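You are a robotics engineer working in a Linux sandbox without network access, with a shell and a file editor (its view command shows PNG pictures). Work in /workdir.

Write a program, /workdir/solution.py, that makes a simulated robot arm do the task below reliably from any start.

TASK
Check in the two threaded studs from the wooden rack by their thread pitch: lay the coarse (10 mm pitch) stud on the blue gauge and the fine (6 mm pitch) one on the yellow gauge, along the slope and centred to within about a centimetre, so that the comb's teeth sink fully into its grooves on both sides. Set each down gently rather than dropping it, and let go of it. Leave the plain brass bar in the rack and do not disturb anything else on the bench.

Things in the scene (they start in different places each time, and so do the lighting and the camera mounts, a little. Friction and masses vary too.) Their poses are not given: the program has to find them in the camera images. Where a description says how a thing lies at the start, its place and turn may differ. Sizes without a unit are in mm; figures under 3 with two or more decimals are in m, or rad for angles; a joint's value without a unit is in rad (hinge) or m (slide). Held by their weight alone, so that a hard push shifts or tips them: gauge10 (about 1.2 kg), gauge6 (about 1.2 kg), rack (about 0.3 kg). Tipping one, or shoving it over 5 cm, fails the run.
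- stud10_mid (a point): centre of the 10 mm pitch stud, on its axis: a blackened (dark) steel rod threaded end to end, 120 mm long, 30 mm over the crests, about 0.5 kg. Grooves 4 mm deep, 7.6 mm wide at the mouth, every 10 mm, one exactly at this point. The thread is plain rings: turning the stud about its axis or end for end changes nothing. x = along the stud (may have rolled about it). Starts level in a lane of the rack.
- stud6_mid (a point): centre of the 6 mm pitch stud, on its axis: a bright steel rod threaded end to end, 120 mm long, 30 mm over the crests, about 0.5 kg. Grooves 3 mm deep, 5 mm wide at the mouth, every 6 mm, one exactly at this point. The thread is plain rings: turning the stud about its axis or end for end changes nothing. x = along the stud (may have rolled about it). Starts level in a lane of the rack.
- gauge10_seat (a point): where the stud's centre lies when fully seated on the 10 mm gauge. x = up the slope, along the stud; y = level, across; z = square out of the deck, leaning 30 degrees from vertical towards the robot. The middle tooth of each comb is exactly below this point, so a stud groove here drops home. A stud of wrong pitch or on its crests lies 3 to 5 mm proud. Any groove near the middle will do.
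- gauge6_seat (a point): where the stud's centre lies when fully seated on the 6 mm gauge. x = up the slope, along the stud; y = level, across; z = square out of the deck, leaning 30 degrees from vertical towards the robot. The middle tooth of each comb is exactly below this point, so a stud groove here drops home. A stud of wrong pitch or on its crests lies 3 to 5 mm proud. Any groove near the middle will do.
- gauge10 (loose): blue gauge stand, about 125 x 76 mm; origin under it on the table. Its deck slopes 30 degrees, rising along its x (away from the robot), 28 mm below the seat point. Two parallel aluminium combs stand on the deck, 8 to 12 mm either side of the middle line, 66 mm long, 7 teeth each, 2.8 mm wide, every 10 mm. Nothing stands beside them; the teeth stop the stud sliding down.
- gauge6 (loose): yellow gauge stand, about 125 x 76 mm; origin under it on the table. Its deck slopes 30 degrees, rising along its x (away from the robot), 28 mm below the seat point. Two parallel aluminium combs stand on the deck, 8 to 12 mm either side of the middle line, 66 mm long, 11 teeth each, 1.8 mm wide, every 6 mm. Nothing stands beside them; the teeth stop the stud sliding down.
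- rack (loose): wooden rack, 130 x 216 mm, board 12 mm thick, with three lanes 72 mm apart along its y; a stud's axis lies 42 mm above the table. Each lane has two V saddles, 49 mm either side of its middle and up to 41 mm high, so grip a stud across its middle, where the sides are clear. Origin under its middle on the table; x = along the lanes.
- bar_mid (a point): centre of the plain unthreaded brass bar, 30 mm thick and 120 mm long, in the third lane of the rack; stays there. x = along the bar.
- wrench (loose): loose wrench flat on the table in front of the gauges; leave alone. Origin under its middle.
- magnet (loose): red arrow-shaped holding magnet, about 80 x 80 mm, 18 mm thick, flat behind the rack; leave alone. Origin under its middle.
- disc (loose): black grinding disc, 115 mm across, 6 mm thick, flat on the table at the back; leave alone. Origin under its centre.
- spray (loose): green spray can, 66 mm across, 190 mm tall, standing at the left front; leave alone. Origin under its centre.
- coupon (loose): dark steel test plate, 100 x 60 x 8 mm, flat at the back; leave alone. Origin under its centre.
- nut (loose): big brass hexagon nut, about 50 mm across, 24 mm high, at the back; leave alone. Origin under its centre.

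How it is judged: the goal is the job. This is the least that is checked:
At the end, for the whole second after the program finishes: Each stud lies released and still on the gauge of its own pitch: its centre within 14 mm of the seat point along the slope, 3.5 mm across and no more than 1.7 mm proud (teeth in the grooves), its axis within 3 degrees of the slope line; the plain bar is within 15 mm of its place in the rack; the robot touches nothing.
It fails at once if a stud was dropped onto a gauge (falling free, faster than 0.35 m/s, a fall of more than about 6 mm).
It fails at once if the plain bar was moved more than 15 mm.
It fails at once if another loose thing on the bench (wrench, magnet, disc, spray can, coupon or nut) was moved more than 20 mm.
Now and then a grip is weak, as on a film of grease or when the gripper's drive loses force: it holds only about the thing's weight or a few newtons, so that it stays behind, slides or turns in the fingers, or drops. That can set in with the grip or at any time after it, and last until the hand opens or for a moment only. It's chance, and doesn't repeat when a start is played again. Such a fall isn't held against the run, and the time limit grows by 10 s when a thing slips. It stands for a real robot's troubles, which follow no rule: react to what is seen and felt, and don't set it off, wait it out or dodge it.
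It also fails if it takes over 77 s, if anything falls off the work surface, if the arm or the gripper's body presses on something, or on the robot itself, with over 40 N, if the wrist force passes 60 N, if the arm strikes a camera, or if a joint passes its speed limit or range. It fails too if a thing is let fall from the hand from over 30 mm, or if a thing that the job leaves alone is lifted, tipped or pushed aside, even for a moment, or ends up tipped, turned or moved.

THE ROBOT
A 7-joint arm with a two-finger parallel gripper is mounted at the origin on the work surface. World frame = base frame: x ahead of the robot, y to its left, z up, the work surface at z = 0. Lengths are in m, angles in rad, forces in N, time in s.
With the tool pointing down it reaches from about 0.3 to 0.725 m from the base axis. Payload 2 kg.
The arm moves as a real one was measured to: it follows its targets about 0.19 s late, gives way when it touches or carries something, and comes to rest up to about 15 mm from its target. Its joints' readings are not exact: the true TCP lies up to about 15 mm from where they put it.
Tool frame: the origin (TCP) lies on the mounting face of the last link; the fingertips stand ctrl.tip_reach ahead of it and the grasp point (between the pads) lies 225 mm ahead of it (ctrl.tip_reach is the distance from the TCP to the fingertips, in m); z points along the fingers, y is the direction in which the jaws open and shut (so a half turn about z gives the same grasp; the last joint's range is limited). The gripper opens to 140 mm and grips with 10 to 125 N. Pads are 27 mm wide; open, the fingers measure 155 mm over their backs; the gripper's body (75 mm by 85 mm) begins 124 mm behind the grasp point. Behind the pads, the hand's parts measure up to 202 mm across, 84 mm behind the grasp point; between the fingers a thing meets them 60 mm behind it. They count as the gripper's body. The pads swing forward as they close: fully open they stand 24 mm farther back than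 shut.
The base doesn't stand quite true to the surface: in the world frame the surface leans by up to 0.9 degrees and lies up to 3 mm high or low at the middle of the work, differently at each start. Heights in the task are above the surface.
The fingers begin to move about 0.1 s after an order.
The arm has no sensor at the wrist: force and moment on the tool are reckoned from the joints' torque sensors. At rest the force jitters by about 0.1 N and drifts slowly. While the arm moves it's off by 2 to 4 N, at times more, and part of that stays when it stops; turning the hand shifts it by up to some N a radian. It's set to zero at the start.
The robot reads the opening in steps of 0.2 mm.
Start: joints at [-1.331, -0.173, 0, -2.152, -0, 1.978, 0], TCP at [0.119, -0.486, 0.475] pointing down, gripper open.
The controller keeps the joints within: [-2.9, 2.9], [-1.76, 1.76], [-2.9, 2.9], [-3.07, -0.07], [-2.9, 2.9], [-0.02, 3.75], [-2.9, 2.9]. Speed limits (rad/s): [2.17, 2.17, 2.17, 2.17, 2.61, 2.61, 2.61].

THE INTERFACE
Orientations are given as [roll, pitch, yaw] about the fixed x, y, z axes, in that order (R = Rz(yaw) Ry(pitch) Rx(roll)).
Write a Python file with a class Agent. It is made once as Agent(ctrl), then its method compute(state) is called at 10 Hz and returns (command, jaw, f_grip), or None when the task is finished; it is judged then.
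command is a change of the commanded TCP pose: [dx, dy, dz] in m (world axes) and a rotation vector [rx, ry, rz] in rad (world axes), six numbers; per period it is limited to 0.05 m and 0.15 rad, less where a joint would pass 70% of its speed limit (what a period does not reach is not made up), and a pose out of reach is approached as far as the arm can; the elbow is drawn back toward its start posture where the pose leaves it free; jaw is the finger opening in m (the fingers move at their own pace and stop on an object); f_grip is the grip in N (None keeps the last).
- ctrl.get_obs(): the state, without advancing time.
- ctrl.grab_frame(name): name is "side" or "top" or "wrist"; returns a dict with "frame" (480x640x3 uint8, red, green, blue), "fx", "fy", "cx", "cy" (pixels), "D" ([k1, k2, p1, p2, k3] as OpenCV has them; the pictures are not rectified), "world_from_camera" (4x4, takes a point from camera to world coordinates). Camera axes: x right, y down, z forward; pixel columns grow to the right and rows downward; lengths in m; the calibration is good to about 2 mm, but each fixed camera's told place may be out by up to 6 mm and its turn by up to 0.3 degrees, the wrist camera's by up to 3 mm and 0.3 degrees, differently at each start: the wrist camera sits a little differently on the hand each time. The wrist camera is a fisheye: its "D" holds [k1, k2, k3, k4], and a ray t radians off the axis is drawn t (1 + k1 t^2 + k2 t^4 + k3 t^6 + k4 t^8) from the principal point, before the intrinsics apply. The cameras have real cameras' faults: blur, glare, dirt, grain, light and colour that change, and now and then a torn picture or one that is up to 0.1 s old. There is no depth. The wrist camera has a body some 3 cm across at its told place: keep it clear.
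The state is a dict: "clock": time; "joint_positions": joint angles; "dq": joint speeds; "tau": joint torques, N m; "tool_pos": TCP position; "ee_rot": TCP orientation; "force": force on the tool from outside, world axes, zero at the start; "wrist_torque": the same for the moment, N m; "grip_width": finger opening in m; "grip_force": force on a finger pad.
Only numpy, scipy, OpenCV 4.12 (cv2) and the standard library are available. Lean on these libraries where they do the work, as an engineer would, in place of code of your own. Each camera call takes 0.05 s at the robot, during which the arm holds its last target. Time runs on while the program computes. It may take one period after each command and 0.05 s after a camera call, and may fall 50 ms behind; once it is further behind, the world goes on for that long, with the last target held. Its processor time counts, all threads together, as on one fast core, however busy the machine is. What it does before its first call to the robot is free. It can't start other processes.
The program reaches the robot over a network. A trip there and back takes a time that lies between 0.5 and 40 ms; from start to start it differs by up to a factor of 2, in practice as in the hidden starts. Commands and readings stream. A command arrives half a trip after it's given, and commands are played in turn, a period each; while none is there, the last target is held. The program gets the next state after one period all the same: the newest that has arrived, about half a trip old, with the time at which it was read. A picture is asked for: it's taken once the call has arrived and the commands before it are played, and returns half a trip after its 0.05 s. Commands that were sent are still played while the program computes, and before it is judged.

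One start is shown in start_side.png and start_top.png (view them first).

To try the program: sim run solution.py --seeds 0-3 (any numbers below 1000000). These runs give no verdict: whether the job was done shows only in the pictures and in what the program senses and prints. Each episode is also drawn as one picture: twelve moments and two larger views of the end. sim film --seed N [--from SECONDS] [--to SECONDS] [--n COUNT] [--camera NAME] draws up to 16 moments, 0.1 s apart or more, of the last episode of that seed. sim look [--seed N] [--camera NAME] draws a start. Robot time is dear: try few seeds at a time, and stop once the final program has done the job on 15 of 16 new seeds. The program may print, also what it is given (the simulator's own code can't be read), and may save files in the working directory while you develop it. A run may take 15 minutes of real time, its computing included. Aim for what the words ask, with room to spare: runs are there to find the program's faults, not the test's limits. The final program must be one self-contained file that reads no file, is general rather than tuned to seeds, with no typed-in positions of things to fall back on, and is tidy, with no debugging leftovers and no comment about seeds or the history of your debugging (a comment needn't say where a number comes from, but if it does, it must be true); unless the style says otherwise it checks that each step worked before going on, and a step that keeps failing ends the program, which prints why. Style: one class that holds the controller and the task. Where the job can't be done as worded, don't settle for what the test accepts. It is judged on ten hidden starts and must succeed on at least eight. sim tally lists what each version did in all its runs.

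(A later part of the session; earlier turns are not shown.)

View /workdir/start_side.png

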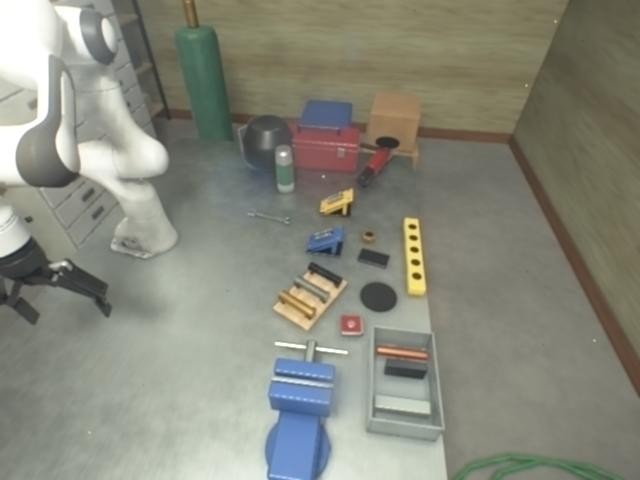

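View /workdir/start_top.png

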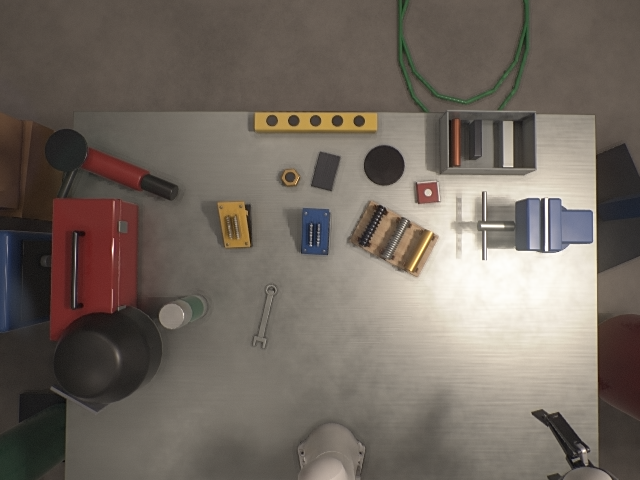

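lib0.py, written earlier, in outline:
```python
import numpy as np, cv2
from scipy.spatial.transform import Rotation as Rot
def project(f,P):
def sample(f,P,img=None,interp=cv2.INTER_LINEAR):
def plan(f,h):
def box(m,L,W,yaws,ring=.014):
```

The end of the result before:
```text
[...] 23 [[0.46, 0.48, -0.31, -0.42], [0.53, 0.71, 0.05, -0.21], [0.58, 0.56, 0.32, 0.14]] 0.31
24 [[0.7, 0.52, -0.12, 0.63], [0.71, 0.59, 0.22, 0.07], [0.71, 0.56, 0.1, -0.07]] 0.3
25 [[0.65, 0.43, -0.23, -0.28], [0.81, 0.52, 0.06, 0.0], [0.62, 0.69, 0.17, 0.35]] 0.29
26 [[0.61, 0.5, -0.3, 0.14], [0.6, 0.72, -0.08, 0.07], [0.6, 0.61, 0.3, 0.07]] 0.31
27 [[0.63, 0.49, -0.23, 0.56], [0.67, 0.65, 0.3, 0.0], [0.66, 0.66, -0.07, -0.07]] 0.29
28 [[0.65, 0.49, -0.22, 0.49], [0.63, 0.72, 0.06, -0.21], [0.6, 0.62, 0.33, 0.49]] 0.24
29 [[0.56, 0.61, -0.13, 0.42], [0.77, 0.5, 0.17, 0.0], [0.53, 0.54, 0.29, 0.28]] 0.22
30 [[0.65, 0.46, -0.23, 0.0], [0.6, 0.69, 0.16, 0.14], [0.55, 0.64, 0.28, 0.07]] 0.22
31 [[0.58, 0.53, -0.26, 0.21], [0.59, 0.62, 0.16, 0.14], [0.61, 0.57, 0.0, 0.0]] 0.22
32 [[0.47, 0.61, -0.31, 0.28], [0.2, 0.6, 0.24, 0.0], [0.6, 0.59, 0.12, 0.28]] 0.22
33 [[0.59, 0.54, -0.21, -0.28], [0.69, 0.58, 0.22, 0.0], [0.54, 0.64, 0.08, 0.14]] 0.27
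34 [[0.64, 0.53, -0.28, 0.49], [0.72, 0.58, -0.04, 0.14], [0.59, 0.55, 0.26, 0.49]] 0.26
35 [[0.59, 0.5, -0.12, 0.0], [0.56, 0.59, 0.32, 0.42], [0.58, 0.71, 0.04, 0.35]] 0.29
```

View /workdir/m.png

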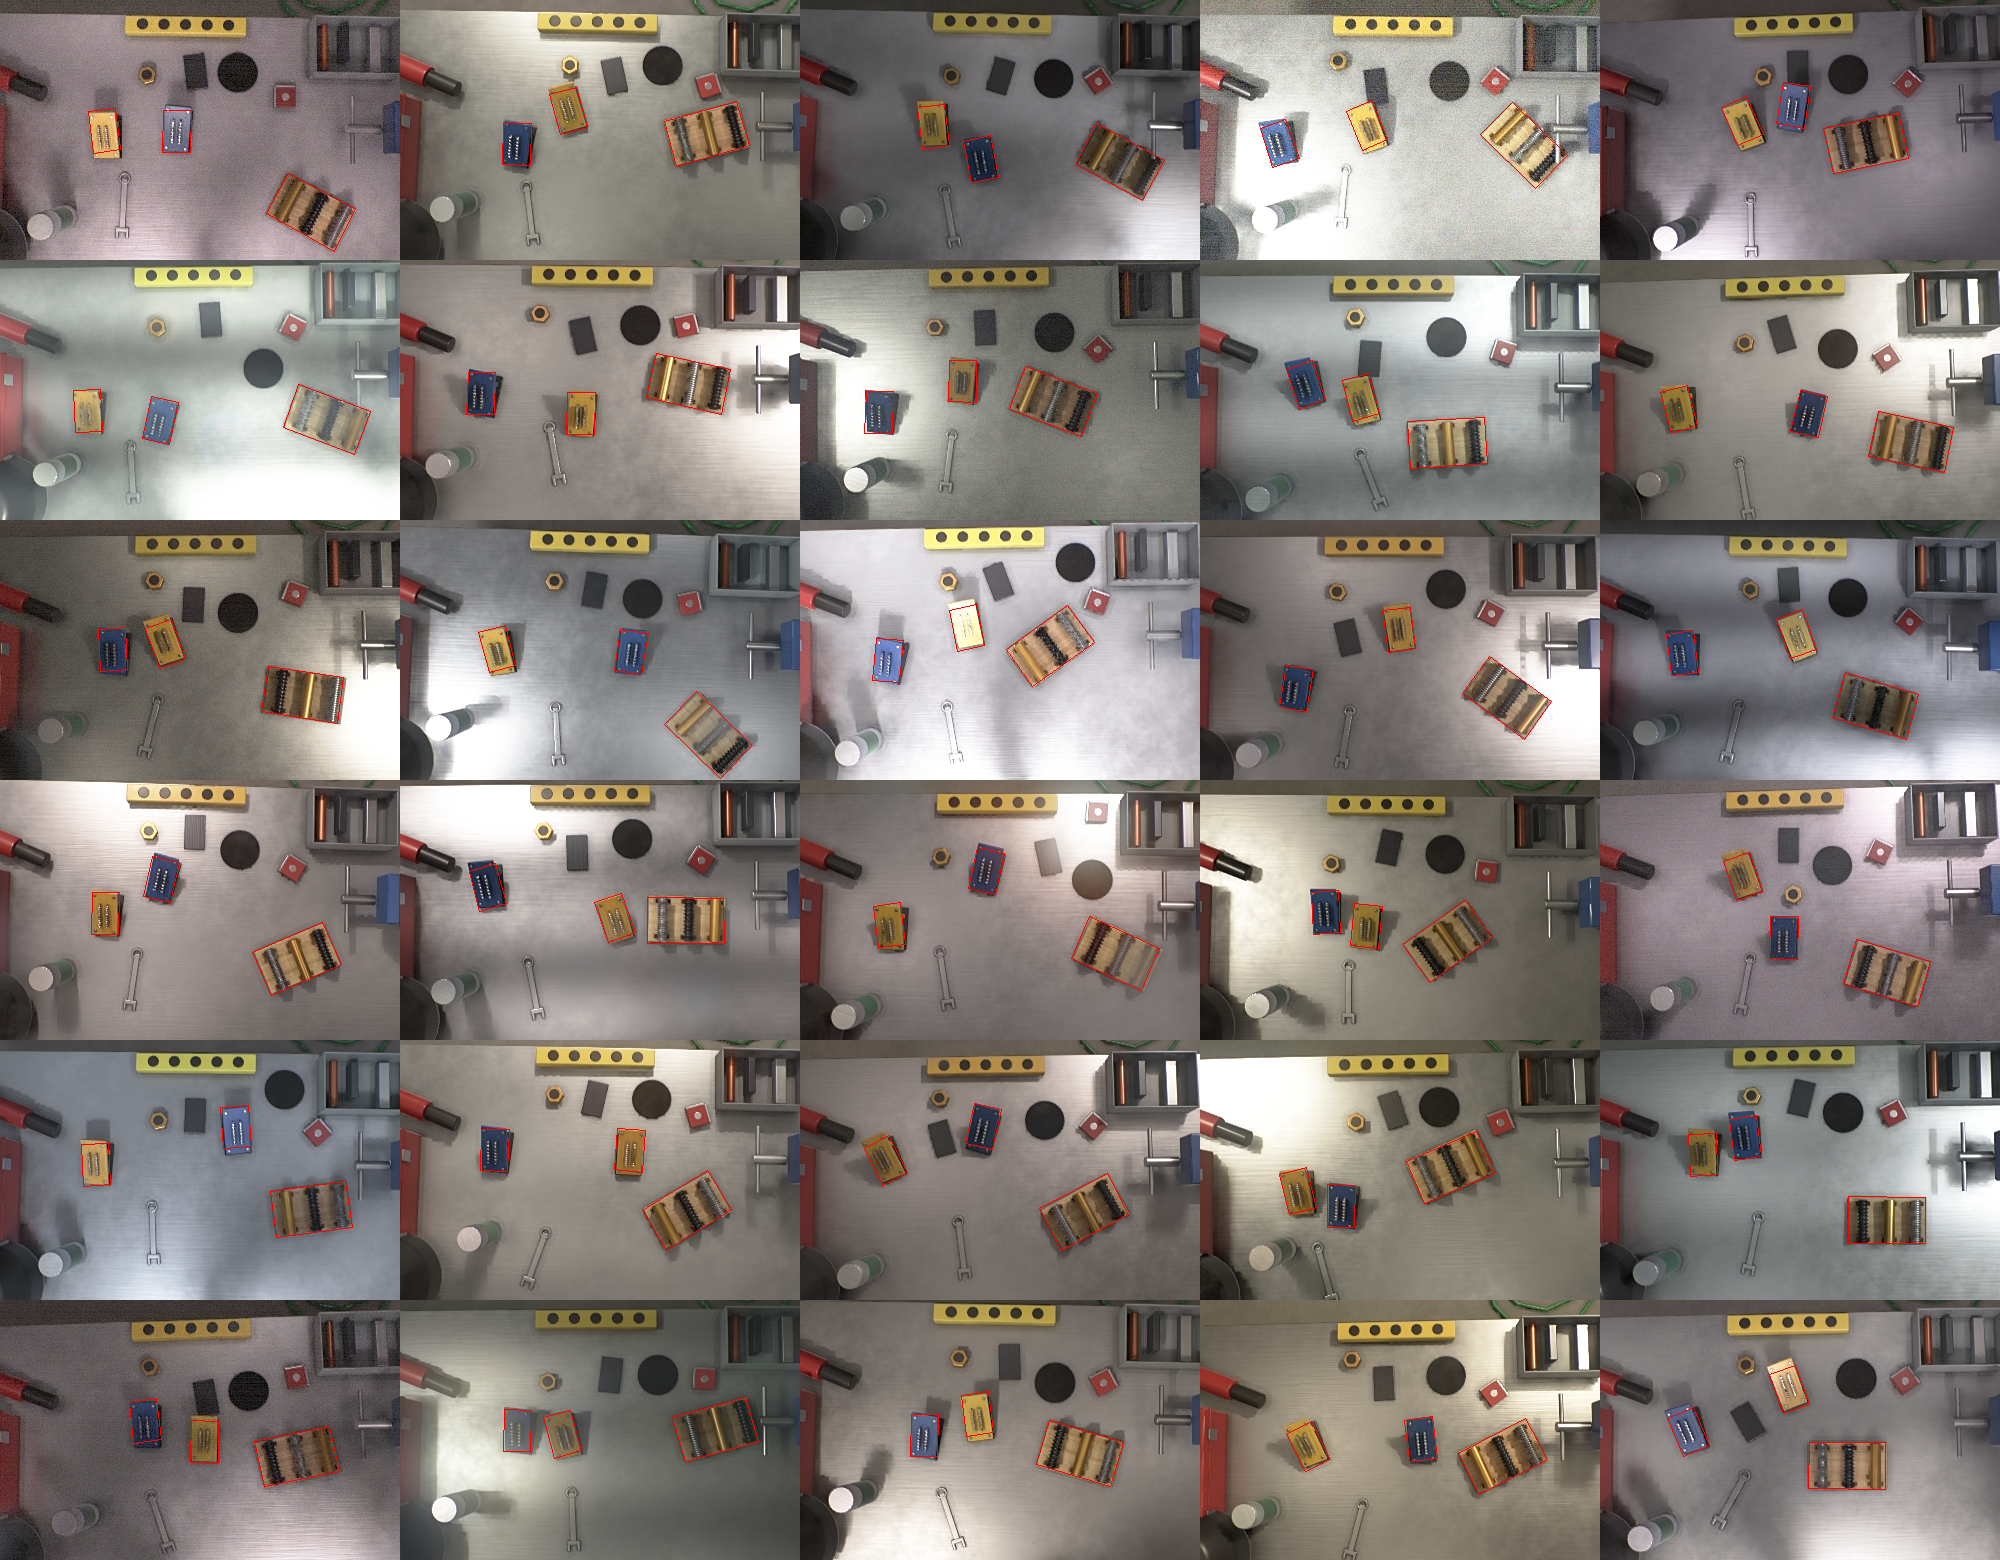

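```bash
cd /workdir; cat lib0.py > p1.py; cat >> p1.py <<'E'
import pickle,time
np.set_printoptions(precision=4,suppress=True)
def toolR(yaw,tilt=0): return Rot.from_euler('ZYX',[yaw,-tilt,np.pi])
G=np.array([0,0,.23])
class Agent:
    def __init__(s,c):
        s.c=c; s.g=s.run(); s.log=[]; s.pics=[]; s.jaw=.066; s.fg=60
    def compute(s,st):
        s.st=st; s.R=Rot.from_euler('xyz',st['ee_rot']); s.p=st['tool_pos']+s.R.apply(G)
        r=next(s.g,None); s.log.append((st,s.cp.copy(),s.cR.as_rotvec()))
        if r is None: pickle.dump((s.log,s.pics),open(f'd/p1_{int(time.time()*1000)}.pkl','wb'))
        return r
    def cmd(s,p,R):
        d=np.r_[(p-R.apply(G))-(s.cp-s.cR.apply(G)),(R*s.cR.inv()).as_rotvec()]; s.cp,s.cR=p,R
        return d,s.jaw,s.fg
    def move(s,p,R,T):
        p0,R0=s.cp,s.cR; w=(R*R0.inv()).as_rotvec(); n=int(T*10)
        for i in range(1,n+1):
            u=i/n;u=u*u*(3-2*u); yield s.cmd(p0+(p-p0)*u,Rot.from_rotvec(w*u)*R0)
    def wait(s,n):
        for i in range(n): yield s.cmd(s.cp,s.cR)
    def go(s,p,R,T,tag,fix=0):
        yield from s.move(p,R,T); yield from s.wait(7)
        print(tag,s.st['clock'],(s.p-p)*1e3,np.degrees((s.R*R.inv()).as_rotvec()),s.st['force'])
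        for k in range(fix):
            yield s.cmd(s.cp+p-s.p,R*s.R.inv()*s.cR); yield from s.wait(6)
            print('   fix',(s.p-p)*1e3,np.degrees((s.R*R.inv()).as_rotvec()),s.st['force'])
        s.pics.append((tag,s.st,s.c.grab_frame('wrist')))
    def run(s):
        s.cp,s.cR=s.p,s.R
        f=s.c.grab_frame('top'); s.pics.append(('top',s.st,f)); s.pics.append(('side',s.st,s.c.grab_frame('side'))); rack,b,y=survey(f); print(rack,b,y)
        R=toolR(rack[3]); c=np.array([rack[1],rack[2],.042])
        yield from s.move(c+[0,0,.2],R,2)
        yield from s.go(c+[0,0,.07],R,.8,'rack',2)
        for g in (b,y):
            Rg=toolR(g[3],np.pi/6); q=np.array([g[1],g[2],.06])
            yield from s.move(s.cp+[0,0,.06],s.cR,.5)
            yield from s.go(q+[0,0,.15],toolR(g[3]),1.8,'gv')
            yield from s.go(q+Rg.apply([0,0,-.08]),Rg,1.2,'g',2)
        yield from s.move(s.cp+[0,0,.08],s.cR,.5)
        yield from s.move(c+[0,0,.16],R,2)
        s.jaw=0
        yield from s.go(c+[.03,0,.06],R,.8,'rack2')
E
time sim run p1.py --seeds 1-2
```

```text
seed 1: ran (23.38 s, 0.08 s of it while the program computed)
  peaks (forces smoothed over 0.04 s; joint_speed as a share of its limit): {'wrist_N': 1.76, 'joint_speed': 0.57}
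  printed:
    (0.6572575569152832, np.float64(0.5640000000000003), np.float64(-0.11199999999999966), np.float64(0.06981317007977318)) (0.6314355731010437, np.float64(0.5480000000000003), np.float64(0.3000000000000007), np.float64(0.4188790204786391)) (0.5712904930114746, np.float64(0.6720000000000004), np.float64(0.1800000000000006), np.float64(0.13962634015954636))
    rack 3.7083 [-3.9097  1.7092 -4.8719] [0.7666 1.0151 0.0586] [ 2.1836  8.7935 -0.4054]
       fix [ 1.507  -1.0991  0.364 ] [-0.159   0.0422  0.1587] [ 0.722   8.8231 -1.6022]
       fix [ 1.1344 -2.9032 -0.1077] [-0.5961  0.1508  0.1483] [ 1.3397  8.3688 -0.1648]
    gv 8.175 [-0.4868 -1.5398 -2.927 ] [ 0.612  -0.517  -0.0092] [1.4441 9.1195 1.2822]
    g 10.1333 [-0.1902 -0.612  -6.5429] [-0.7063  1.1651  0.1328] [-2.2339  8.0424  1.7072]
       fix [ 0.5844 -0.0733 -0.0183] [-0.0956 -0.0046 -0.0365] [-0.5276  8.5917  1.4481]
       fix [ 1.1193 -1.6807 -0.3204] [-0.0226 -0.0409 -0.1908] [-0.3655  8.1962  1.4276]
    gv 14.5917 [-0.0607 -4.3877 -2.3448] [-0.8028 -0.8861 -0.3506] [ 0.8574  8.6212 -0.8112]
    g 16.5583 [ 1.7813 -2.4554 -6.6064] [-0.5437  1.1104  0.0064] [-1.3658  7.1564  1.5261]
       fix [-0.0756 -0.2799 -0.1809] [-0.1156  0.0509 -0.041 ] [-1.2142  7.7281  1.6336]
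       fix [-0.0878  0.0593 -0.157 ] [-0.0549 -0.0202 -0.0108] [-1.0698  7.8665  1.5812]
    rack2 22.025 [-6.6    -1.0342 -2.41  ] [-0.4858  0.8594 -0.4952] [ 1.5417  7.6592 -0.5318]
seed 2: ran (23.42 s, 0.12 s of it while the program computed)
  peaks (forces smoothed over 0.04 s; joint_speed as a share of its limit): {'wrist_N': 1.65, 'joint_speed': 0.52}
  printed:
    (0.5972334742546082, np.float64(0.6120000000000003), np.float64(-0.23999999999999977), np.float64(-0.2792526803190927)) (0.7633454203605652, np.float64(0.5240000000000002), np.float64(0.04000000000000048), np.float64(-0.20943951023931956)) (0.7129769325256348, np.float64(0.5640000000000003), np.float64(0.20000000000000062), np.float64(0.0))
    rack 3.7417 [-3.5954  0.644  -6.0999] [ 0.3213  1.0337 -0.6534] [0.6201 1.2362 1.2927]
       fix [ 1.2466 -2.3213  1.3125] [-0.3929  0.0982  0.1136] [0.9637 1.567  0.9583]
       fix [ 1.6404 -0.7071  0.3048] [0.0056 0.0269 0.0089] [1.5273 0.9879 0.9424]
    gv 8.2 [ 3.6733 -4.6002 -3.3542] [-0.5916  0.3587  0.649 ] [ 0.4227  0.9728 -0.4454]
    g 10.1667 [-2.3924 -0.9234 -5.3408] [0.0567 1.5412 0.0004] [-0.8793  1.8654 -0.6874]
       fix [0.871  0.4833 0.3608] [0.0024 0.0111 0.0038] [-0.5111  1.243  -0.8343]
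       fix [ 0.0225  0.1966 -0.1708] [ 0.0065  0.0113 -0.0025] [-0.4037  1.1957  0.1532]
    gv 14.625 [ 1.0922 -4.9594 -3.2766] [-0.6194 -1.0291 -0.6282] [ 0.0502  1.952  -0.3833]
    g 16.5917 [ 0.2231 -3.2595 -6.1591] [-0.8029  1.1535 -0.2149] [-0.0516  1.9668 -0.2514]
       fix [0.6583 1.0444 0.378 ] [-0.1143 -0.0478 -0.0011] [-1.0485  1.198  -1.3275]
       fix [-0.4273  1.2126 -0.3611] [-0.0608  0.0036  0.0547] [-0.5819  1.2399 -0.778 ]
    rack2 22.05 [-5.6979  3.0427 -2.8767] [0.5233 0.6193 0.3774] [ 0.0308 -0.7902 -1.0647]
seed 1 drawn, picture: /workdir/pics/film_4_1.png
seed 2 drawn, picture: /workdir/pics/film_4_2.png
2 run

real	0m49.477s
user	0m0.048s
sys	0m0.009s
```

```bash
cd /workdir; python3 -c "
import cv2,numpy as np,pickle,glob
R=[]
for n in sorted(glob.glob('d/p1*')):
    log,p=pickle.load(open(n,'rb'))
    R+=[f['frame'][...,::-1] for t,s,f in p[2:]]
cv2.imwrite('m.png',np.vstack([np.hstack(R[k:k+3]) for k in range(0,12,3)]))
cv2.imwrite('m2.png',np.hstack([cv2.resize(R[k][180:380,225:365],None,fx=3.6,fy=3.6,interpolation=cv2.INTER_CUBIC) for k in (2,4,8,10)]))
"
```

View /workdir/m.png

View /workdir/m2.png

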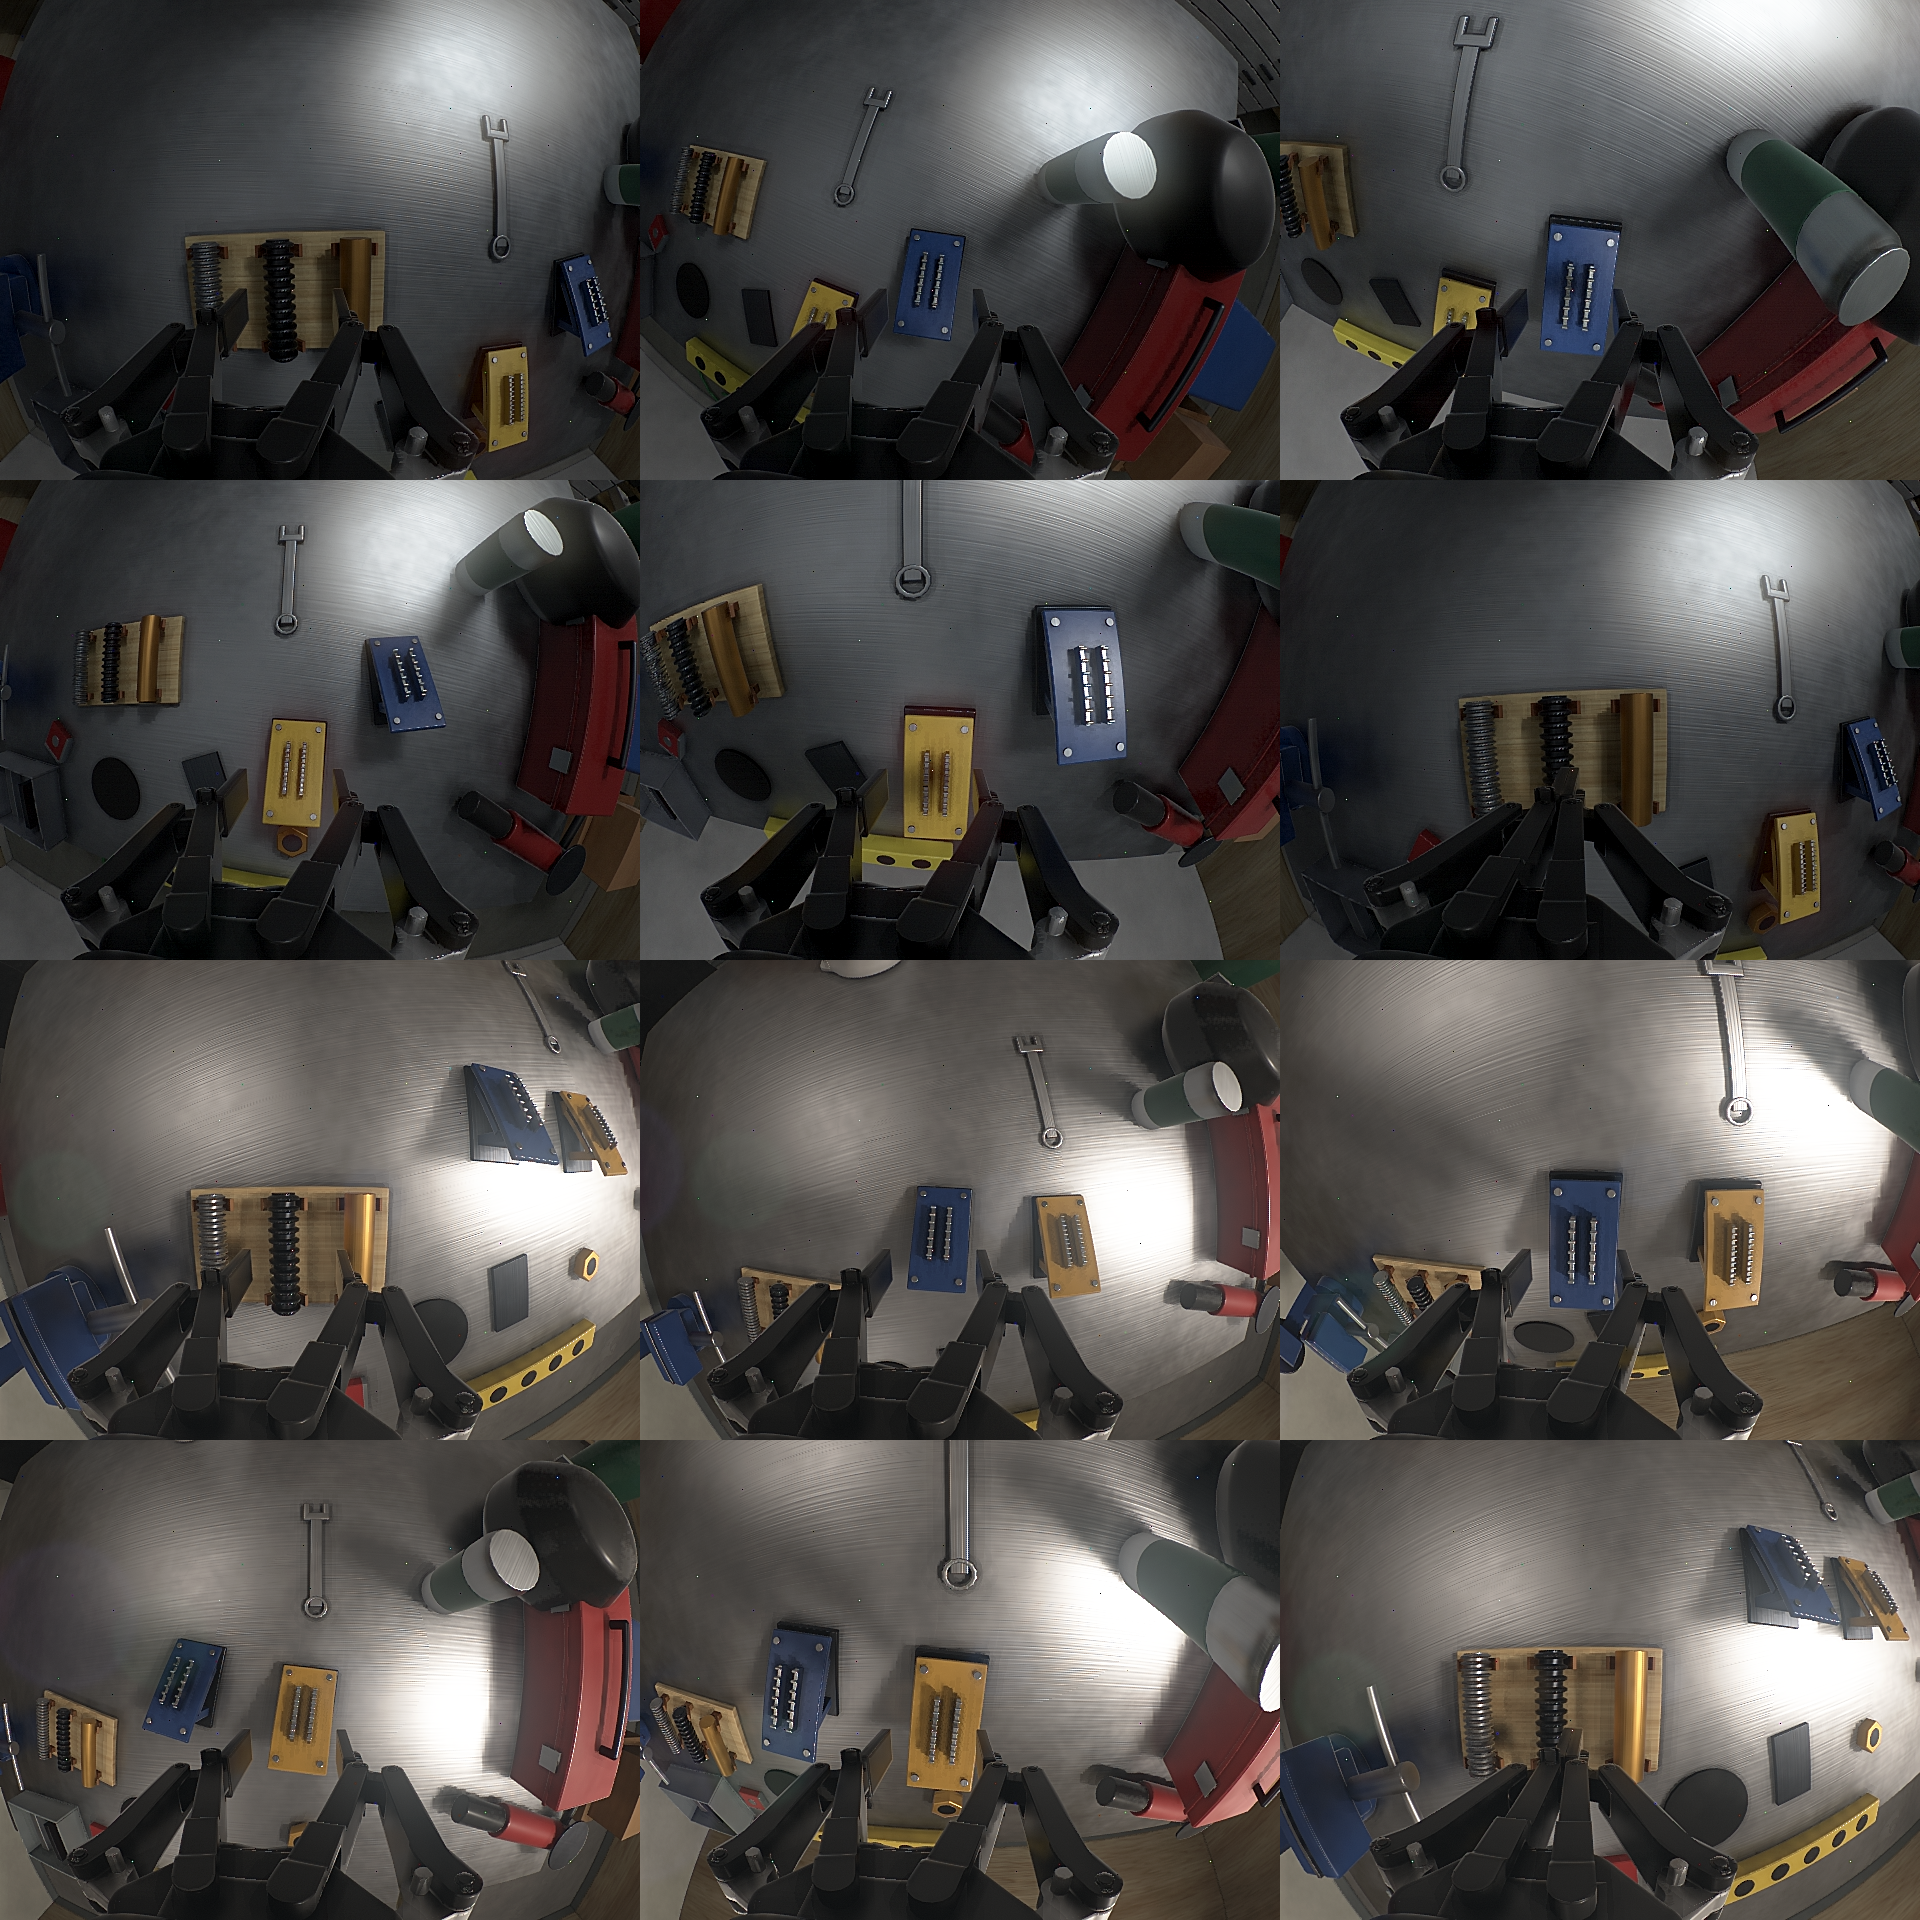

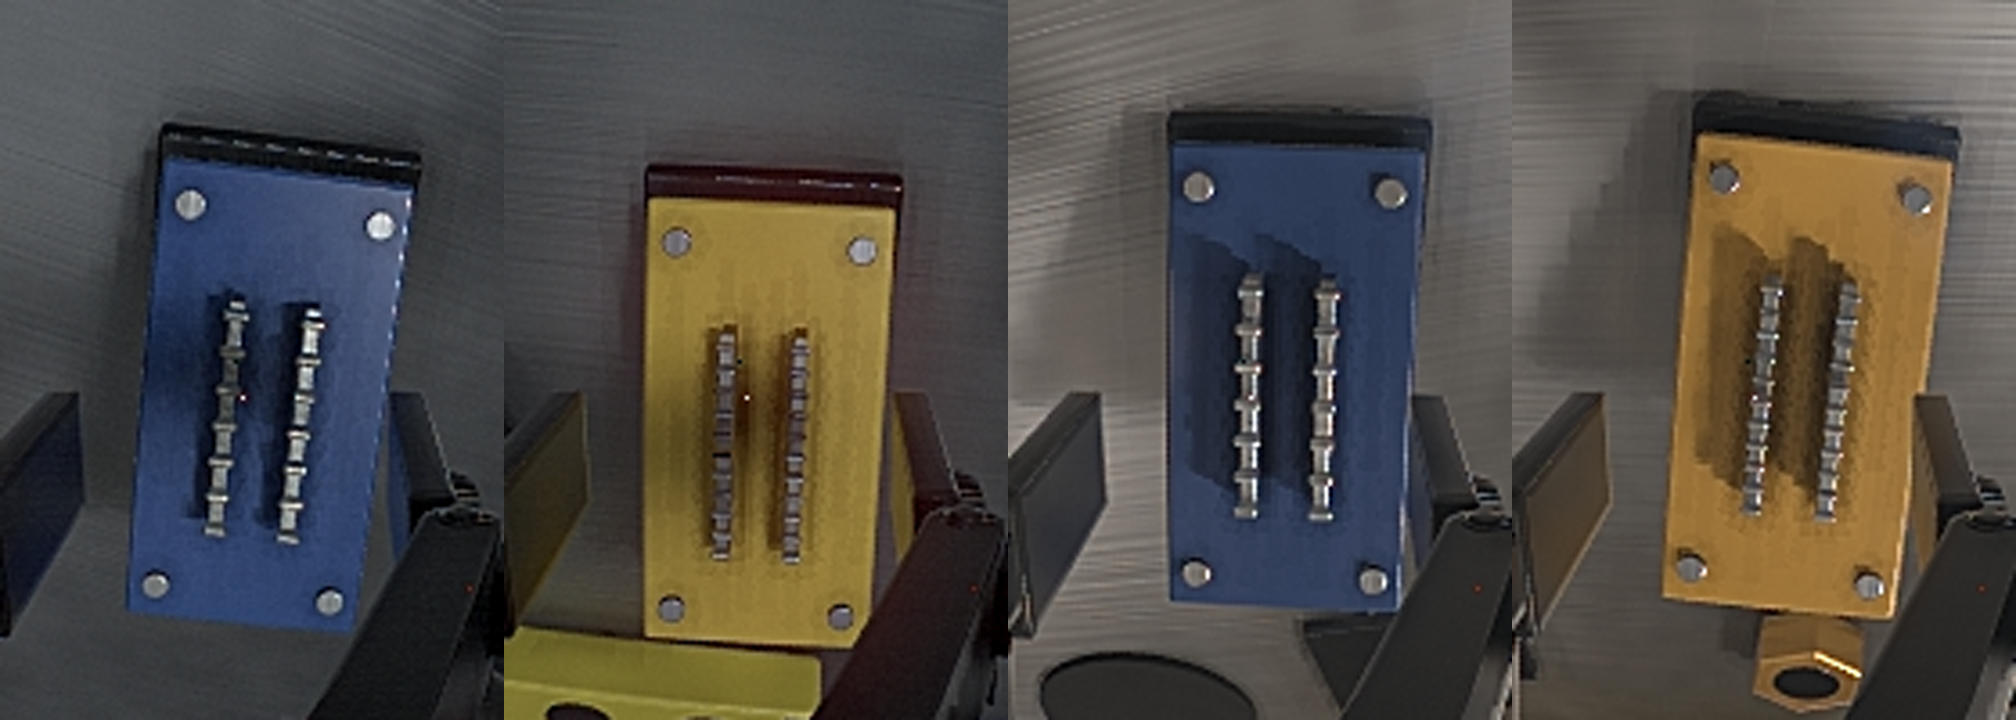

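```bash
cd /workdir; cat > lib1.py <<'E'
from lib0 import *
from scipy.optimize import least_squares
from scipy.ndimage import gaussian_filter1d, maximum_filter1d
def rect_pts(L,W,n=24):
    u=np.linspace(-.92,.92,n); P=[];N=[]
    for s in(-1,1):
        P+=[np.c_[u*L/2,u*0+s*W/2,u*0],np.c_[u*0+s*L/2,u*W/2,u*0]]; N+=[np.tile([0,s,0],(n,1)),np.tile([s,0,0],(n,1))]
    return np.vstack(P),np.vstack(N).astype(float)
def chroma(im,blue):
    r,g,b=np.moveaxis(im,-1,0)
    return (b-r) if blue else (r+g)/2-b
def edges(f,P,N,blue,reach):
    t=np.arange(-reach-.003,reach+.00301,.00025)
    pr=sample(f,P[:,None]+t[:,None]*N[:,None],f['frame'].astype(np.float32),cv2.INTER_CUBIC)
    c=-gaussian_filter1d(chroma(pr,blue),5,axis=1,order=1)
    g=np.linalg.norm(gaussian_filter1d(pr,2.5,axis=1,order=1),axis=-1)
    s=c.clip(0)*g*(abs(t)<=reach); k=s.argmax(1)
    uv=project(f,P+t[k,None]*N); return uv,s.max(1)
def fit(fs,p,yaw,slope,L,W,blue,free=1):
    x=np.r_[p,yaw,-slope,0,L,W]; x0=x.copy()
    def mod(x):
        R=Rot.from_euler('ZYX',x[3:6]);P,N=rect_pts(x[6],x[7]);return R.apply(P)+x[:3],R.apply(N),R.apply(np.cross(N,[0,0,1]))
    for reach in(.02,.008,.003,.002):
        P,N,T=mod(x);obs=[]
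        for f in fs:
            uv,w=edges(f,P,N,blue,reach);t=project(f,P+T*1e-3)-project(f,P);n=t[:,::-1]*[1,-1]/np.linalg.norm(t,axis=1)[:,None]
            obs.append((f,uv,n*(w>.15*np.median(w))[:,None]))
        def res(x):
            P=mod(x)[0]
            return np.concatenate([((project(f,P)-uv)*n).sum(1) for f,uv,n in obs]+[(x-x0)[4:6]*10,(x-x0)[6:]*(0 if free else 1e5)])
        r=least_squares(res,x,loss='soft_l1' if reach>.01 else 'cauchy',f_scale=reach*200,x_scale=[.001]*3+[.01]*3+[.001]*2);x=r.x
    return x,np.median(abs(r.fun))
def rectify(f,p,R,L,W,res=.00025):
    X,Y=np.meshgrid(np.arange(-L,L,res),np.arange(-W,W,res),indexing='ij')
    return sample(f,np.stack([X,Y,X*0],-1)@R.as_matrix().T+p,interp=cv2.INTER_CUBIC)[...,::-1].copy()
E
cat > t1.py <<'E'
from lib1 import *
import pickle,glob
np.set_printoptions(precision=4,suppress=True,linewidth=150)
I=[]
for n in sorted(glob.glob('d/p1*')):
    log,p=pickle.load(open(n,'rb'));F=[q[2] for q in p];r,b,y=survey(F[0])
    print('rack',np.array(r),fit([F[2]],[r[1],r[2],.012],r[3],0,.13,.216,0,0))
    for g,fs,bl in((b,F[3:5],1),(y,F[5:7],0)):
        x,e=fit(fs,[g[1],g[2],.055],g[3],np.pi/6,.135,.072,bl);print(np.array(g),x,e)
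        if bl: print('    all',fit(F[3:7],x[:3],x[3],np.pi/6,*x[6:],bl))
        for f in fs: x1,e=fit([f],x[:3],x[3],np.pi/6,.136,.072,bl,0);print('     one',x1,e)
        R=Rot.from_euler('ZYX',x1[3:6])
        for h in (0.002,.0195):
            im=rectify(fs[1],x1[:3]+R.apply([0,0,h]),R,.08,.05,.0002)
            for k in range(-7,8): im[400+k*50,::5]=(0,0,255)
            for k in range(-4,5): im[::5,250+k*50]=(0,0,255)
            I.append(im)
cv2.imwrite('m.png',np.vstack([np.hstack(I[0::2]),np.hstack(I[1::2])]))
E
python3 t1.py
```

View /workdir/m.png

```text
rack [ 0.6573  0.564  -0.112   0.0698] (array([ 0.5832, -0.1004, -0.0228,  0.0839, -0.0518, -0.4682,  0.13  ,  0.216 ]), np.float64(0.03119359596030031))
[0.6314 0.548  0.3    0.4189] [ 0.569   0.306   0.0559  0.2732 -0.5807 -0.0041  0.1392  0.0713] 0.1731146122231837
    all (array([ 0.5715,  0.2999,  0.052 ,  0.274 , -0.5233, -0.1476,  0.1367,  0.0588]), np.float64(0.20728605735633976))
     one [ 0.5759  0.3021  0.0466  0.2662 -0.4596 -0.5981  0.136   0.072 ] 0.08465393931259532
     one [ 0.5668  0.3051  0.0561  0.2651 -0.6804 -0.0066  0.136   0.072 ] 0.2388460294873141
[0.5713 0.672  0.18   0.1396] [ 0.6663  0.1787  0.0816  0.0822 -0.57    0.2818  0.1053  0.0654] 0.19129245204163814
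     one [ 0.6607  0.1696  0.1177  0.0664 -0.4759  0.6149  0.136   0.072 ] 0.07686404660574847
     one [ 0.7022  0.1814  0.0573  0.0761 -0.6377  0.0224  0.136   0.072 ] 0.12120789222820544
rack [ 0.5972  0.612  -0.24   -0.2793] (array([ 0.6216, -0.2558,  0.0129, -0.2814, -0.0224, -0.0157,  0.13  ,  0.216 ]), np.float64(0.042386540440384826))
[ 0.7633  0.524   0.04   -0.2094] [ 0.5402  0.0414  0.0529 -0.2544 -0.5756  0.0333  0.1404  0.0725] 0.1875987478931635
    all (array([ 0.5398,  0.0416,  0.0531, -0.2521, -0.5662,  0.0066,  0.1401,  0.0724]), np.float64(0.2879251432669846))
     one [ 0.539   0.0297  0.0519 -0.2687 -0.4591  0.0449  0.136   0.072 ] 0.18945050043264317
     one [ 0.5355  0.0422  0.0565 -0.2423 -0.6348  0.122   0.136   0.072 ] 0.27151129672336494
[0.713 0.564 0.2   0.   ] [ 0.5828  0.2079  0.049  -0.1354 -0.6022  0.0157  0.1427  0.0737] 0.14708199132772692
     one [ 0.5829  0.1957  0.0508 -0.1356 -0.4436  0.0149  0.136   0.072 ] 0.1708127067702011
     one [ 0.5734  0.2089  0.0577 -0.122  -0.6446  0.0316  0.136   0.072 ] 0.19820290610788482
```

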